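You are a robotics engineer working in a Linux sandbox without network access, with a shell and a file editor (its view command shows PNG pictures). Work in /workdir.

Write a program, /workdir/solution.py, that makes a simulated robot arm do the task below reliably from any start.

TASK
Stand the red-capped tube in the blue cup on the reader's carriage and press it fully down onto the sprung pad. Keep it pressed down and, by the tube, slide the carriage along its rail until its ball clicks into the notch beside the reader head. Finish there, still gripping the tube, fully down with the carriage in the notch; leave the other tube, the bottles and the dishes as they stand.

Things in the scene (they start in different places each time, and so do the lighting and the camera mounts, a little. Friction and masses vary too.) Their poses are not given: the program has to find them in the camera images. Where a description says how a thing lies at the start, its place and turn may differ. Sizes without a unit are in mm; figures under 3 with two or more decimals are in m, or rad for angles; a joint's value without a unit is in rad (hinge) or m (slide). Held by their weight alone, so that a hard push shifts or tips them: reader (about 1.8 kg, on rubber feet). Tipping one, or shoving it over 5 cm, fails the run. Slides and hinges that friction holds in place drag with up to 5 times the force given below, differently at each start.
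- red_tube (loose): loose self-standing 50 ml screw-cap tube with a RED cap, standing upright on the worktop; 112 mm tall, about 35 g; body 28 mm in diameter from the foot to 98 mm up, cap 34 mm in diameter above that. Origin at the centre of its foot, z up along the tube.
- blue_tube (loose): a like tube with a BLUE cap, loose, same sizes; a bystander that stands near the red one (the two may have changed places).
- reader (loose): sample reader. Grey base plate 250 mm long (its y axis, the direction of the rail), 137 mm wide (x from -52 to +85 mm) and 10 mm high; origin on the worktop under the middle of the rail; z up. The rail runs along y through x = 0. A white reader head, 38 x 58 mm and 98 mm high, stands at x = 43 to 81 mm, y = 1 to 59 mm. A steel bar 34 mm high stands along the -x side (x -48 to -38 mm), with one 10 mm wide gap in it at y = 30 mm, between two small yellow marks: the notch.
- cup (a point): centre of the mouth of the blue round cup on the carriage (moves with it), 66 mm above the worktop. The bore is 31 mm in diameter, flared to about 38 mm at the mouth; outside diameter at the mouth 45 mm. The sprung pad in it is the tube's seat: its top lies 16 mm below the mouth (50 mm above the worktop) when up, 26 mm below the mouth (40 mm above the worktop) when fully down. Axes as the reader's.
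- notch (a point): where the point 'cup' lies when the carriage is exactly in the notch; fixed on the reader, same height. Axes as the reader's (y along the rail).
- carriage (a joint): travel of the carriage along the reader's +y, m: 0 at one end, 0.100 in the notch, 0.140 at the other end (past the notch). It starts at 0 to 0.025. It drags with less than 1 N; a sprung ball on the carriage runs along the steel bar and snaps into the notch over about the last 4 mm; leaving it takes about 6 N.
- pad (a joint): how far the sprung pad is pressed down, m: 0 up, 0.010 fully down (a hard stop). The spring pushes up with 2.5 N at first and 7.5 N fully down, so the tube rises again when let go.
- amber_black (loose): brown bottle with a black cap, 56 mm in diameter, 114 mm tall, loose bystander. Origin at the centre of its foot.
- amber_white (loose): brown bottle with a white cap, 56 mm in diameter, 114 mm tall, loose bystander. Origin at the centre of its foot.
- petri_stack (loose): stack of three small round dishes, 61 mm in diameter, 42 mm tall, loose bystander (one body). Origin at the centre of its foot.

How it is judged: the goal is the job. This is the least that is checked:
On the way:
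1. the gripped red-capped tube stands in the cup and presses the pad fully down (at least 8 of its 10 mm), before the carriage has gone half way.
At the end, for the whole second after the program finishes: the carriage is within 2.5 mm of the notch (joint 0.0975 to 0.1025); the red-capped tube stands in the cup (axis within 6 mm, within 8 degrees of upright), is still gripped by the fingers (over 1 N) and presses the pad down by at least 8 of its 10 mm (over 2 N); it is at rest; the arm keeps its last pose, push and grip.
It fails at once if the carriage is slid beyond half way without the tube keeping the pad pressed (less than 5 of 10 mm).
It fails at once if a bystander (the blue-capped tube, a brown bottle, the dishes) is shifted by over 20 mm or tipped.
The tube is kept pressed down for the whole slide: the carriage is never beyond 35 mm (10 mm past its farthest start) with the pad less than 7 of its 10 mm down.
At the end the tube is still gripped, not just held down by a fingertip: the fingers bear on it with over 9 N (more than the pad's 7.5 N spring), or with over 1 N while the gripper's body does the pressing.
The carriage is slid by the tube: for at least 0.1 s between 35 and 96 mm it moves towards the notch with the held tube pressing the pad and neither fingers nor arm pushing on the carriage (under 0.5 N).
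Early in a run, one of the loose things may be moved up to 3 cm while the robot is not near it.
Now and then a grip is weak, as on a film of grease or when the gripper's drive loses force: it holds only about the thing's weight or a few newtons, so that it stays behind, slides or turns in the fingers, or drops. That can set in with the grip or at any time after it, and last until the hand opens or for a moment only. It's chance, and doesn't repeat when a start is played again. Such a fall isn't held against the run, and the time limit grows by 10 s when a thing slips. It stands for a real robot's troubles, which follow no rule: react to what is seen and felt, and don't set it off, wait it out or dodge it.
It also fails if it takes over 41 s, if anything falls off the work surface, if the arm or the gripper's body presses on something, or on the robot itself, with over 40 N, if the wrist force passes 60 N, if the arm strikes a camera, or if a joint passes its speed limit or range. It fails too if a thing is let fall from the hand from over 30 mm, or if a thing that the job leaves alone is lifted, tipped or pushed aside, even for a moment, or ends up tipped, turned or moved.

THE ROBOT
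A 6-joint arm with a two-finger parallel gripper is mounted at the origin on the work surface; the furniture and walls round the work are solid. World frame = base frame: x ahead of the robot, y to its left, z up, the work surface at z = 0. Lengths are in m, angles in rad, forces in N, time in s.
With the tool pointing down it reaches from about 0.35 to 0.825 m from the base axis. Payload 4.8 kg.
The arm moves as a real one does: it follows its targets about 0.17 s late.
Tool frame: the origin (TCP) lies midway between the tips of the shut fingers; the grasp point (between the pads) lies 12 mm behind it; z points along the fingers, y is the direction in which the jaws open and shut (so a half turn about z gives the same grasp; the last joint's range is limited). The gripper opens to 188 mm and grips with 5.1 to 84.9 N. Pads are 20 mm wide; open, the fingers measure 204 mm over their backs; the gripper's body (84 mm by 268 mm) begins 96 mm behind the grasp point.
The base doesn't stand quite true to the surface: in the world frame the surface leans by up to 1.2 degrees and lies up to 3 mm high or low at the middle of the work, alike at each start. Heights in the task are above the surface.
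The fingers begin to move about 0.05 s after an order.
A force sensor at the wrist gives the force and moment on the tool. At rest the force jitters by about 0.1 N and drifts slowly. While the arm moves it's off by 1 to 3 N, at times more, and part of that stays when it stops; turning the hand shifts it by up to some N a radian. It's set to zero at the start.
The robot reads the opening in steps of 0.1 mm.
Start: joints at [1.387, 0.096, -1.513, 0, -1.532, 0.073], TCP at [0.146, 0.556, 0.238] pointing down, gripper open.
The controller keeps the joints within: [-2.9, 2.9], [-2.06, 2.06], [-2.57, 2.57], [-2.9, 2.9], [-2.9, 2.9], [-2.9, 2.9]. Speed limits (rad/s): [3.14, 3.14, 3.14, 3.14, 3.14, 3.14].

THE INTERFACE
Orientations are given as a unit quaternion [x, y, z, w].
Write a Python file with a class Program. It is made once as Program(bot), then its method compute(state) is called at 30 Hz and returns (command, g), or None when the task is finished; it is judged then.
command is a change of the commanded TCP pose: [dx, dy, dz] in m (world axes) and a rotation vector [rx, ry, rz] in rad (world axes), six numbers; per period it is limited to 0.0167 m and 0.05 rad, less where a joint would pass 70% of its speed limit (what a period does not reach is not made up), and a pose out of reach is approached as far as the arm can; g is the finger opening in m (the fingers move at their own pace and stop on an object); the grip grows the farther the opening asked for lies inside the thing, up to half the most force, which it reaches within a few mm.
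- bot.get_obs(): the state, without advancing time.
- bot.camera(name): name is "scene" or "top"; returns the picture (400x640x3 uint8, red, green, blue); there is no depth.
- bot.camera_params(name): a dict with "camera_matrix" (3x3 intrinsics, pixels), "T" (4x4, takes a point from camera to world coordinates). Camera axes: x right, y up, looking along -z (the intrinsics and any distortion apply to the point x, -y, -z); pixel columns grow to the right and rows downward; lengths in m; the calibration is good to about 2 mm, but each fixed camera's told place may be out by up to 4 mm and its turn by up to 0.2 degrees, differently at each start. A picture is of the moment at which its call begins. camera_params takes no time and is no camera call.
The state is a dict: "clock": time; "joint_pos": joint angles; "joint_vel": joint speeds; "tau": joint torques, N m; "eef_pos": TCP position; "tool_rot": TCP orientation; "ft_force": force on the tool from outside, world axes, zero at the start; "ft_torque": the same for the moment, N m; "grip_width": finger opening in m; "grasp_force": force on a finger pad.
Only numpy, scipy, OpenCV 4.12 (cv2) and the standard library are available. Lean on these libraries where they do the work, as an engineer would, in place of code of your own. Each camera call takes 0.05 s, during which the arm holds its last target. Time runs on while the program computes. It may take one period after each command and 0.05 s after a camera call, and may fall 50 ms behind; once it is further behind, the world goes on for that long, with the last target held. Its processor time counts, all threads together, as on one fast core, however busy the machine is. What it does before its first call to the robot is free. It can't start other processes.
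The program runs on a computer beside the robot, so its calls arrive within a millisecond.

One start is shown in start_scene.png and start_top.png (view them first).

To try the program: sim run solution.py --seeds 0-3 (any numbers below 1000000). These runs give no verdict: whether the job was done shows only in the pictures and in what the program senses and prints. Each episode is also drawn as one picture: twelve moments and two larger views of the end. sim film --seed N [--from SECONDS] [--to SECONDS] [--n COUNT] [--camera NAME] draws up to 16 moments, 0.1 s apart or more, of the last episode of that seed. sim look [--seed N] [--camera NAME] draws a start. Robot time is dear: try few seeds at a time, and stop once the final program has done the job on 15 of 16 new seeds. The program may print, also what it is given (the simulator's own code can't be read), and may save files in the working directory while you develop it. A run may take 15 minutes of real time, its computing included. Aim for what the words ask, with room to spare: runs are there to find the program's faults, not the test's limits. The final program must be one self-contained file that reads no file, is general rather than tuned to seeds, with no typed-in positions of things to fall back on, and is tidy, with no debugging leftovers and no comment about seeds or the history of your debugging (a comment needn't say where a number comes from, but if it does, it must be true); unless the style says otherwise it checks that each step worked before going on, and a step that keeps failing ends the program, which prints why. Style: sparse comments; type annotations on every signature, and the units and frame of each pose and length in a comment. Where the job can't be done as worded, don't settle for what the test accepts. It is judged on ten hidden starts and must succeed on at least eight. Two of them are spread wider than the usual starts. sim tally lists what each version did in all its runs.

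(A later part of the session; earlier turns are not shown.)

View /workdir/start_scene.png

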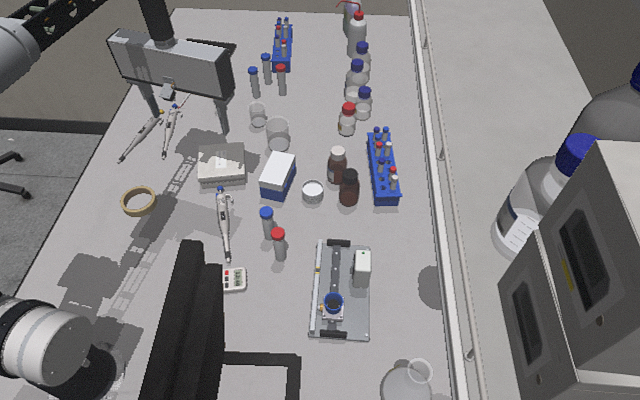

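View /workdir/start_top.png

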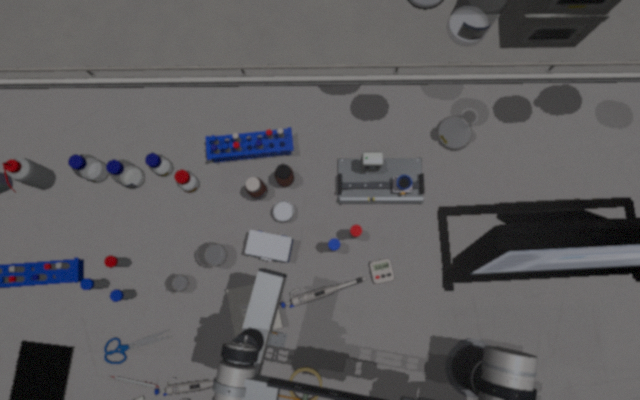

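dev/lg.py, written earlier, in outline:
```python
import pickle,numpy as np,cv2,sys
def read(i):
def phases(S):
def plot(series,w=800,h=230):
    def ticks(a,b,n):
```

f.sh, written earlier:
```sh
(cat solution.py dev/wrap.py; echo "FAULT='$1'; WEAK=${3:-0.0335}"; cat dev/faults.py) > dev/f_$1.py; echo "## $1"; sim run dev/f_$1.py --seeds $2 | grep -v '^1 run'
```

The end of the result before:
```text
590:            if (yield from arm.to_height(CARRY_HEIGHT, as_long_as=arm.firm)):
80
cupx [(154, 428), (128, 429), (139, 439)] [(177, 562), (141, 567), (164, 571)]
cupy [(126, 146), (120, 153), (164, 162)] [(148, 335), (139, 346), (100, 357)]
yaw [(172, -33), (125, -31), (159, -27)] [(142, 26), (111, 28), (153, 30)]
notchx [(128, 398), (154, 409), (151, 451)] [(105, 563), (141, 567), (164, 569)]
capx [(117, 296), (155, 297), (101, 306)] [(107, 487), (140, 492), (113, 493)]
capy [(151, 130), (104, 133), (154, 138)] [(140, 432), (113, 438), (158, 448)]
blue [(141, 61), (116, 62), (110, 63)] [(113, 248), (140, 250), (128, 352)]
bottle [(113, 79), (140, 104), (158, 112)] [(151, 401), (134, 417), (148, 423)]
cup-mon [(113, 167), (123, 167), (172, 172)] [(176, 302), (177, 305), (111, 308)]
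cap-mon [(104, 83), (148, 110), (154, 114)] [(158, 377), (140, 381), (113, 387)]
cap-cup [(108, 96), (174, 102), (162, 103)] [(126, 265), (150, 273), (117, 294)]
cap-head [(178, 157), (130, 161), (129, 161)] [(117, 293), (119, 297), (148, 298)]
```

```bash
cd /workdir; wc -l solution.py; cat solution.py dev/wrap.py > dev/exp.py; for s in 104 141 113 172 154; do sim run dev/exp.py --seeds $s | grep -v '^1 run'; done;  bash dev/f.sh slide 164 0.0333; bash dev/f.sh high 117; bash dev/f.sh cupdrop 22; bash dev/f.sh weaklift 128 0.0329
```

```text
786 solution.py
seed 104: ran (19.06 s, 0.29 s of it while the program computed)
  peaks (forces smoothed over 0.04 s; joint_speed as a share of its limit): {'wrist_N': 19.29, 'joint_speed': 0.43}
  printed:
    log c5805
    17.8 s: done, the carriage is in the notch with the pad pressed
    end: s 3.2 across -0.4 footz 39.4 f [ 1.1 -0.1 16.6] w 31.7 yaw -9 [0.529 0.173] shift [-1.8 -0.2  0. ]
seed 104 drawn, picture: /workdir/pics/film_42_104.png
seed 141: ran (28.06 s, 0.44 s of it while the program computed)
  peaks (forces smoothed over 0.04 s; joint_speed as a share of its limit): {'wrist_N': 18.46, 'joint_speed': 0.42}
  printed:
    log a556e
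    7.0 s: the grip weakened in the lift
    26.8 s: done, the carriage is in the notch with the pad pressed
    end: s 1.1 across 2.2 footz 39.5 f [ 0.1  0.1 17.4] w 31.8 yaw 0 [0.589 0.178] shift [-1.3 -2.2  0. ]
seed 141 drawn, picture: /workdir/pics/film_43_141.png
seed 113: ran (19.29 s, 0.26 s of it while the program computed)
  peaks (forces smoothed over 0.04 s; joint_speed as a share of its limit): {'wrist_N': 21.63, 'joint_speed': 0.44}
  printed:
    log 75995
    18.0 s: done, the carriage is in the notch with the pad pressed
    end: s 0.3 across -1.5 footz 39.9 f [ 0.3 -0.1 15.9] w 31.6 yaw -17 [0.479 0.218] shift [ 3.7 -0.6  0. ]
seed 113 drawn, picture: /workdir/pics/film_44_113.png
seed 172: ran (18.1 s, 0.2 s of it while the program computed)
  peaks (forces smoothed over 0.04 s; joint_speed as a share of its limit): {'wrist_N': 20.83, 'joint_speed': 0.42}
  printed:
    log cb462
    16.8 s: done, the carriage is in the notch with the pad pressed
    end: s 0.7 across -2.8 footz 39.5 f [ 0.9  1.1 15.7] w 31.6 yaw -33 [0.46  0.226] shift [1.2 1.3 0. ]
seed 172 drawn, picture: /workdir/pics/film_45_172.png
seed 154: ran (19.05 s, 0.08 s of it while the program computed)
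  peaks (forces smoothed over 0.04 s; joint_speed as a share of its limit): {'wrist_N': 22.23, 'joint_speed': 0.42}
  printed:
    log 657c3
    17.8 s: done, the carriage is in the notch with the pad pressed
    end: s 1.0 across 0.1 footz 39.9 f [-0.1  1.2 15.3] w 31.8 yaw 14 [0.415 0.254] shift [-1.3  1.4  0. ]
seed 154 drawn, picture: /workdir/pics/film_46_154.png
## slide
seed 164: ran (33.75 s, 0.23 s of it while the program computed)
  peaks (forces smoothed over 0.04 s; joint_speed as a share of its limit): {'wrist_N': 23.11, 'joint_speed': 0.44}
  printed:
    log bd4be
    fault at 15.75
    15.9 s: the tube slid up between the fingers
    22.1 s: the tube slid up between the fingers
    32.5 s: done, the carriage is in the notch with the pad pressed
    end: s 7.9 across -0.4 footz 39.3 f [ 0.6  0.1 16.9] w 31.6 yaw 2 [0.568 0.16 ] shift [ 1.4 -1.9  0. ]
seed 164 drawn, picture: /workdir/pics/film_47_164.png
## high
seed 117: ran (25.8 s, 0.2 s of it while the program computed)
  peaks (forces smoothed over 0.04 s; joint_speed as a share of its limit): {'wrist_N': 21.66, 'joint_speed': 0.43}
  printed:
    log f80a9
    11.5 s: the tube has slid down in the fingers
    15.9 s: the grip has weakened
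    24.5 s: done, the carriage is in the notch with the pad pressed
    end: s 2.5 across 3.0 footz 39.2 f [ 0.  -0.8 16.8] w 31.8 yaw 11 [0.525 0.188] shift [2.2 1.2 0. ]
seed 117 drawn, picture: /workdir/pics/film_48_117.png
## cupdrop
seed 22: ran (25.14 s, 0.28 s of it while the program computed)
  peaks (forces smoothed over 0.04 s; joint_speed as a share of its limit): {'wrist_N': 22.47, 'joint_speed': 0.46}
  printed:
    log c77a9
    fault at 10.0167
    10.6 s: the tube left the fingers
    23.8 s: done, the carriage is in the notch with the pad pressed
    end: s 4.6 across 0.6 footz 39.5 f [ 0.1 -1.2 16.3] w 31.6 yaw -10 [0.526 0.215] shift [ 1.2 -1.8  0. ]
seed 22 drawn, picture: /workdir/pics/film_49_22.png
## weaklift
seed 128: ran (34.88 s, 0.16 s of it while the program computed)
  peaks (forces smoothed over 0.04 s; joint_speed as a share of its limit): {'wrist_N': 38.3, 'joint_speed': 0.44}
  printed:
    log c34a1
    6.1 s: the grip on the cap is weak
    fault at 8.775
    8.8 s: the grip weakened in the lift
    13.5 s: the red cap is not under the hand
    33.6 s: done, the carriage is in the notch with the pad pressed
    end: s 2.5 across -1.3 footz 40.0 f [-0.2  0.7 15.8] w 31.5 yaw 19 [0.426 0.261] shift [ 0.7 -0.8  0. ]
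seed 128 drawn, picture: /workdir/pics/film_50_128.png
```

```bash
cd /workdir; python3 - <<'E'
import sys; sys.path.insert(0,'dev')
from lg import *
S,P=read('a556e'); print([(round(s['t'],2),round(s['foot'][2]*1e3),round(s['w']*1e3,1),round(s['gf'],1),round(s['f'][2],1)) for s in S if 6.7<s['t']<9.5][::2])
S,P=read('c34a1'); phases([s for s in S if 5<s['t']<19]); print([(round(s['t'],2),round(s['foot'][2]*1e3),round(s['w']*1e3,1),round(s['gf'],1),round(s['f'][2],1)) for s in S if 8.6<s['t']<11.5][::2])
S,P=read('bd4be'); phases([s for s in S if 15<s['t']]); print([(round(s['t'],2),round(s['gf'],1)) for s in S if 21.8<s['t']<22.4])
cv2.imwrite('pics/z1.png',slideplot(S,1500))
E
sim film --seed 128 --from 8.6 --to 13.1 --n 16 --camera scene; sim film --seed 164 --from 15.5 --to 33.5 --n 16 --camera scene
```

View /workdir/pics/z1.png

View /workdir/pics/film_47_164.png

```text
[(6.72, 0, 31.9, 42.4, np.float64(11.4)), (6.78, 0, 31.9, 42.4, np.float64(11.2)), (6.85, 0, 31.9, 42.5, np.float64(-1.6)), (6.92, 4, 31.9, 42.5, np.float64(-3.7)), (6.98, 15, 32.7, 7.4, np.float64(-0.8)), (7.05, 27, 31.8, 42.5, np.float64(1.8)), (7.12, 35, 31.8, 42.5, np.float64(1.4)), (7.18, 37, 31.8, 42.4, np.float64(0.9)), (7.25, 36, 31.8, 42.5, np.float64(-0.3)), (7.32, 34, 31.8, 42.4, np.float64(1.4)), (7.38, 29, 31.8, 42.5, np.float64(-0.6)), (7.45, 26, 31.8, 42.4, np.float64(-0.3)), (7.52, 24, 31.8, 42.5, np.float64(-0.1)), (7.58, 23, 31.8, 42.5, np.float64(-0.2)), (7.65, 22, 31.8, 42.4, np.float64(-0.3)), (7.72, 21, 31.8, 42.5, np.float64(-0.4)), (7.78, 21, 31.8, 42.5, np.float64(0.1)), (7.85, 21, 31.8, 42.4, np.float64(0.1)), (7.92, 21, 31.8, 42.4, np.float64(0.3)), (7.98, 20, 31.8, 42.4, np.float64(0.3)), (8.05, 19, 31.8, 42.5, np.float64(0.4)), (8.12, 18, 31.8, 42.5, np.float64(0.8)), (8.18, 16, 31.8, 42.5, np.float64(1.1)), (8.25, 13, 31.8, 42.4, np.float64(0.6)), (8.32, 11, 31.8, 42.4, np.float64(0.2)), (8.38, 8, 31.8, 42.5, np.float64(-0.2)), (8.45, 6, 31.8, 42.5, np.float64(-0.1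)), (8.52, 4, 31.8, 42.4, np.float64(0.4)), (8.58, 2, 31.8, 42.4, np.float64(0.2)), (8.65, 1, 31.8, 42.4, np.float64(0.2)), (8.72, 1, 31.8, 42.5, np.float64(0.2)), (8.78, 1, 31.8, 42.5, np.float64(0.8)), (8.85, 1, 31.8, 42.5, np.float64(1.0)), (8.92, 1, 31.8, 42.4, np.float64(0.8)), (8.98, 1, 31.8, 42.4, np.float64(1.1)), (9.05, 1, 31.8, 42.5, np.float64(1.4)), (9.12, 1, 31.8, 42.4, np.float64(1.6)), (9.18, 1, 32.3, 13.2, np.float64(1.9)), (9.25, 1, 33.5, 0.0, np.float64(0.8)), (9.32, 1, 35.0, 0.0, np.float64(0.6)), (9.38, 1, 36.8, 0.0, np.float64(0.7)), (9.45, 1, 39.3, 0.0, np.float64(0.7))]
5.01 pick/lower/to_height [472.7 139.  100.9] [-92.9   0.1  -0.1] f [0.7 0.1 0.1] w 60.0 gf 0
5.24 pick/lower [472.5 139.1  88.8] [-92.9   0.1  -0.1] f [-0.2 -0.5 -0. ] w 60.0 gf 0
5.44 pick/grip_standing/grip_standing/close [472.7 139.1  86.3] [-92.9   0.1  -0.1] f [-0.4  0.1  0.4] w 60.0 gf 0
5.88 pick/grip_standing/grip_standing [472.7 139.2  86. ] [-92.9   0.1  -0.1] f [-0.4  0.  -0. ] w 31.9 gf 10
6.08 pick/grip_standing/grip_standing/regrip [472.7 139.2  86.1] [-92.9   0.1  -0.1] f [-0.1  0.2  0.4] w 32.3 gf 1
6.17 pick/grip_standing/grip_standing/regrip/unload [472.7 139.2  86. ] [-92.9   0.1  -0.1] f [-0.2  0.1  0.5] w 32.3 gf 1
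6.38 pick/grip_standing/grip_standing/regrip/release [471.9 139.9  84.6] [-93.    0.1   0. ] f [-0.3 -0.1  0.4] w 32.3 gf 1
7.04 pick/grip_standing/grip_standing/regrip/place [472.3 141.5  85.7] [-92.9   0.1  -0. ] f [-0.1 -0.   0.2] w 59.4 gf 0
7.14 pick/grip_standing/grip_standing/regrip/place/settle [472.4 141.5  85.8] [-92.9   0.1  -0. ] f [-0.1 -0.1  0.1] w 59.9 gf 0
7.34 pick/grip_standing/grip_standing/regrip/close [472.  141.3  85.8] [-93.    0.1   0. ] f [-0.2 -0.2  0.2] w 60.0 gf 0
7.78 pick/grip_standing/grip_standing/creep [472.1 140.8  85.9] [-93.  -0.   0.] f [-0.1  0.1  0.2] w 31.3 gf 42
8.14 pick/grip_standing/grip_standing [472.5 140.4  85.7] [-93.  -0.  -0.] f [-1.7  0.5  6.1] w 31.3 gf 42
8.34 pick/to_height [472.6 141.   85.6] [-93.1  -0.   -0.1] f [-2.9 -0.1 11.5] w 31.3 gf 42
9.44 pick [472.7 139.6 114.6] [-93.1  -0.   -0.1] f [-0.4  0.5 -0.3] w 32.9 gf 0
9.64 pick/lower/tare [474.7 140.1 113.2] [-93.    0.   -0.4] f [-1.5 -0.7 21.4] w 32.9 gf 11
9.74 pick/lower/to_height [474.9 140.2 113.2] [-93.    0.   -0.4] f [-0.  -0.1  0.1] w 33.0 gf 11
10.01 pick/lower [475.3 140.3 113.2] [-93.    0.   -0.5] f [-1.   0.2  5.3] w 33.0 gf 14
10.28 pick/let_stand/unload/creep [477.1 141.1 113.4] [-92.7  -0.2  -0.8] f [-2.1  1.8 16.1] w 33.0 gf 19
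10.84 pick/let_stand/unload [474.5 140.2 113.2] [-92.6  -0.4  -0.4] f [0.4 0.1 1.9] w 33.0 gf 12
11.07 pick/let_stand/release [472.5 141.4 113.1] [-92.7  -0.2  -0.1] f [ 1.3 -0.1 -4.1] w 32.9 gf 9
11.74 pick/let_stand/to_height [471.7 141.7 112.7] [-92.8  -0.1   0. ] f [ 0.8  1.1 -7.4] w 59.4 gf 7
12.04 pick/sight_tube/travel_to [468.6 140.3 118.5] [-92.8  -0.3   0.5] f [  1.3   0.6 -23.4] w 60.0 gf 0
12.14 pick/sight_tube/travel_to/settle [470.9 140.4 127.8] [-92.8  -0.2   0.2] f [  1.3   1.  -21. ] w 60.0 gf 0
12.47 pick/sight_tube/travel_to [472.7 135.2 133.8] [-93.1  -0.1  -0. ] f [  1.7   0.7 -21.7] w 60.0 gf 0
12.69 pick/sight_tube/travel_to/settle [473.1 135.  136.5] [-93.6   0.1  -0.5] f [  1.6   0.9 -21.3] w 60.0 gf 0
13.06 pick/sight_tube/travel_to [457.7 128.4 135.4] [-96.5  -0.1   0.1] f [  1.4   0.4 -21.6] w 60.0 gf 0
13.21 pick/sight_tube/travel_to/settle [457.9 128.5 134.9] [-96.5  -0.    0. ] f [  1.9   0.6 -21.3] w 60.0 gf 0
13.47 find_again/to_height [454.5 129.1 133.4] [-96.3   0.   -0.1] f [  1.6   1.  -21.5] w 60.0 gf 0
14.06 find_again [454.1 131.1 170.4] [-96.    0.1  -0.2] f [  0.4   0.4 -20.5] w 60.0 gf 0
14.29 find_again/travel_to [453.9 131.  178.9] [-96.    0.1  -0.1] f [  1.2   0.7 -21.6] w 60.0 gf 0
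16.12 find_again/travel_to/settle [153.9 548.1 182.4] [-72.5   0.8   0.1] f [  1.    0.9 -20.2] w 60.0 gf 0
16.46 pick/sight_tube/travel_to [146.9 558.9 180.5] [-71.9   0.2  -0. ] f [  1.9   0.6 -21.5] w 60.0 gf 0
18.39 pick/sight_tube/travel_to/settle [448.  142.5 135.3] [-93.6  -0.6  -0. ] f [  4.6  -4.2 -21.6] w 60.0 gf 0
18.73 pick/place [457.2 133.  133.6] [-93.8  -0.3   0.1] f [  1.7   1.1 -21.8] w 60.0 gf 0
18.88 pick/place/settle [457.5 133.5 133.5] [-93.7  -0.2   0.1] f [  1.5   0.3 -21.8] w 60.0 gf 0
[(8.61, 0, 31.3, 42.4, np.float64(-0.2)), (8.68, 3, 31.3, 42.4, np.float64(-4.0)), (8.74, 13, 31.3, 42.4, np.float64(-0.1)), (8.81, 24, 31.3, 42.4, np.float64(1.1)), (8.88, 37, 32.3, 1.0, np.float64(0.1)), (8.94, 48, 32.8, 0.3, np.float64(2.1)), (9.01, 55, 32.9, 0.2, np.float64(1.7)), (9.07, 57, 32.9, 0.2, np.float64(1.0)), (9.14, 57, 32.9, 0.2, np.float64(-1.0)), (9.21, 55, 32.9, 0.0, np.float64(1.6)), (9.28, 48, 32.9, 0.0, np.float64(-0.9)), (9.34, 39, 32.9, 0.0, np.float64(0.6)), (9.41, 32, 32.9, 0.0, np.float64(-0.9)), (9.47, 27, 32.9, 4.0, np.float64(9.9)), (9.54, 27, 32.9, 9.1, np.float64(18.2)), (9.61, 27, 32.9, 10.4, np.float64(20.7)), (9.68, 27, 32.9, 10.9, np.float64(21.7)), (9.74, 27, 33.0, 11.0, np.float64(0.1)), (9.81, 27, 33.0, 11.1, np.float64(0.4)), (9.88, 27, 33.0, 11.1, np.float64(0.5)), (9.94, 27, 33.0, 12.2, np.float64(2.6)), (10.01, 27, 33.0, 13.7, np.float64(5.3)), (10.07, 27, 33.0, 17.0, np.float64(12.0)), (10.14, 27, 33.0, 18.4, np.float64(15.1)), (10.21, 27, 33.0, 19.0, np.float64(16.4)), (10.28, 28, 33.0, 18.9, np.float64(16.1)), (10.34, 28, 33.0, 18.9, np.float64(16.1)), (10.41, 28, 33.0, 19.0, np.float64(16.0)), (10.47, 28, 33.0, 19.0, np.float64(16.1)), (10.54, 28, 33.0, 19.0, np.float64(16.4)), (10.61, 27, 33.0, 18.6, np.float64(15.1)), (10.68, 27, 33.0, 16.9, np.float64(11.9)), (10.74, 27, 33.0, 14.8, np.float64(7.9)), (10.81, 27, 33.0, 12.9, np.float64(3.9)), (10.88, 27, 32.9, 10.9, np.float64(-0.1)), (10.94, 27, 32.9, 9.5, np.float64(-2.8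)), (11.01, 27, 32.9, 9.1, np.float64(-3.4)), (11.07, 27, 32.9, 8.9, np.float64(-4.1)), (11.14, 27, 32.0, 8.8, np.float64(-4.2)), (11.21, 27, 30.6, 8.9, np.float64(-4.0)), (11.28, 27, 31.6, 8.7, np.float64(-4.3)), (11.34, 27, 33.3, 8.9, np.float64(-3.9)), (11.41, 27, 35.0, 8.8, np.float64(-4.1)), (11.47, 27, 36.8, 8.8, np.float64(-4.2))]
15.02 seat_and_slide/slide/approach/drive/push [568.1 181.3 126.6] [ 2.2 -0.5 -0.1] f [ 1.1 -2.2 18.3] w 31.7 gf 42
15.92 seat_and_slide/regrip [559.3 228.  121.3] [1.8 0.3 0.9] f [ 1.4 -0.8 -1.1] w 33.2 gf 3
16.05 seat_and_slide/regrip/unload [556.3 231.9 120.6] [1.8 0.1 1.3] f [ 0.5 -0.6  0. ] w 33.4 gf 3
16.45 seat_and_slide/regrip/release [557.8 230.7 123.1] [2.3 0.1 0.2] f [-0.2  0.4 -0.1] w 33.3 gf 0
17.12 seat_and_slide/regrip/place [557.9 230.3 123.8] [2.4 0.1 0.1] f [0.  0.2 0. ] w 59.4 gf 0
17.35 seat_and_slide/regrip/place/settle [557.6 230.3 125.5] [2.4 0.1 0. ] f [ 0.1  0.4 -0.7] w 60.0 gf 0
17.65 seat_and_slide/regrip/close [556.9 230.4 134.7] [ 2.2 -0.   0.1] f [-0.5  0.1  0.5] w 60.0 gf 0
18.08 seat_and_slide/press/tare [557.4 230.7 135.7] [ 2.2 -0.   0. ] f [ 0.   0.4 -0.3] w 31.3 gf 42
18.18 seat_and_slide/press/to_height [557.5 230.7 135.7] [ 2.2 -0.   0. ] f [-0.1  0.1 -0. ] w 31.3 gf 42
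18.95 seat_and_slide/press/drive/push [558.8 230.9 129.8] [ 2.2  0.1 -0.3] f [ 0.2 -1.1  6.6] w 31.3 gf 42
19.68 seat_and_slide/slide/approach/drive/push [563.  232.2 125. ] [ 2.5 -0.1 -0. ] f [-2.4 -1.8 14.3] w 31.3 gf 42
20.72 seat_and_slide/slide/feel_for_notch/feel_for_notch/drive/push [565.7 245.5 125. ] [ 2.3 -0.  -0.1] f [-1.8 -1.9 15.5] w 31.3 gf 42
22.08 seat_and_slide/regrip [563.2 263.3 122.6] [2.6 0.1 0.1] f [0.1 1.6 2.9] w 30.6 gf 43
22.18 seat_and_slide/regrip/unload/creep [562.6 265.3 121.7] [2.6 0.1 0.2] f [ 0.1 -0.8  4.7] w 30.6 gf 43
22.75 seat_and_slide/regrip/unload [562.9 265.1 126.5] [ 2.4  0.  -0. ] f [-0.2  0.3  1. ] w 30.6 gf 43
22.98 seat_and_slide/regrip/release [563.1 264.2 131.1] [ 2.3 -0.  -0. ] f [-0.1 -0.1  0.2] w 30.6 gf 43
23.65 seat_and_slide/regrip/place [563.7 263.4 132.6] [ 2.2  0.  -0.1] f [-0.2 -0.1  0.9] w 59.4 gf 0
23.78 seat_and_slide/regrip/place/settle [563.6 263.1 132.7] [ 2.2 -0.  -0. ] f [-0.1 -0.2  0.6] w 60.0 gf 0
23.98 seat_and_slide/regrip/close [563.9 263.1 135.8] [ 2.1  0.  -0. ] f [-0.4 -0.3  1. ] w 60.0 gf 0
24.42 seat_and_slide/press/tare [563.4 263.3 136. ] [ 2.2 -0.   0. ] f [-0.1 -0.5  0.8] w 31.6 gf 42
24.52 seat_and_slide/press/to_height [563.2 263.7 136. ] [ 2.2 -0.   0. ] f [ 0.1 -0.  -0. ] w 31.6 gf 42
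25.32 seat_and_slide/press/drive/push [563.7 264.3 128.8] [ 2.1  0.  -0.2] f [-0.4 -1.6  6.7] w 31.6 gf 42
26.58 seat_and_slide/slide/approach/drive/push [564.8 264.2 125.5] [ 2.1 -0.1 -0.2] f [-0.7 -0.9 13.4] w 31.6 gf 42
30.05 seat_and_slide/slide/feel_for_notch/feel_for_notch/drive/push [564.5 245.4 125.4] [ 2.1 -0.1  0. ] f [ 0.5 -1.  15. ] w 31.6 gf 42
32.45  [564.1 263.8 125.4] [2.2 0.1 0. ] f [ 0.6  0.1 16.9] w 31.6 gf 42
[(21.82, 42.4), (21.85, 42.4), (21.88, 42.4), (21.92, 42.4), (21.95, 42.4), (21.98, 42.4), (22.02, 42.4), (22.05, 43.1), (22.08, 42.6), (22.12, 42.5), (22.15, 42.6), (22.18, 42.7), (22.22, 42.6), (22.25, 42.6), (22.28, 42.5), (22.32, 42.6), (22.35, 42.5), (22.38, 42.5)]
picture: /workdir/pics/part_4_128.png
picture: /workdir/pics/part_5_164.png
```

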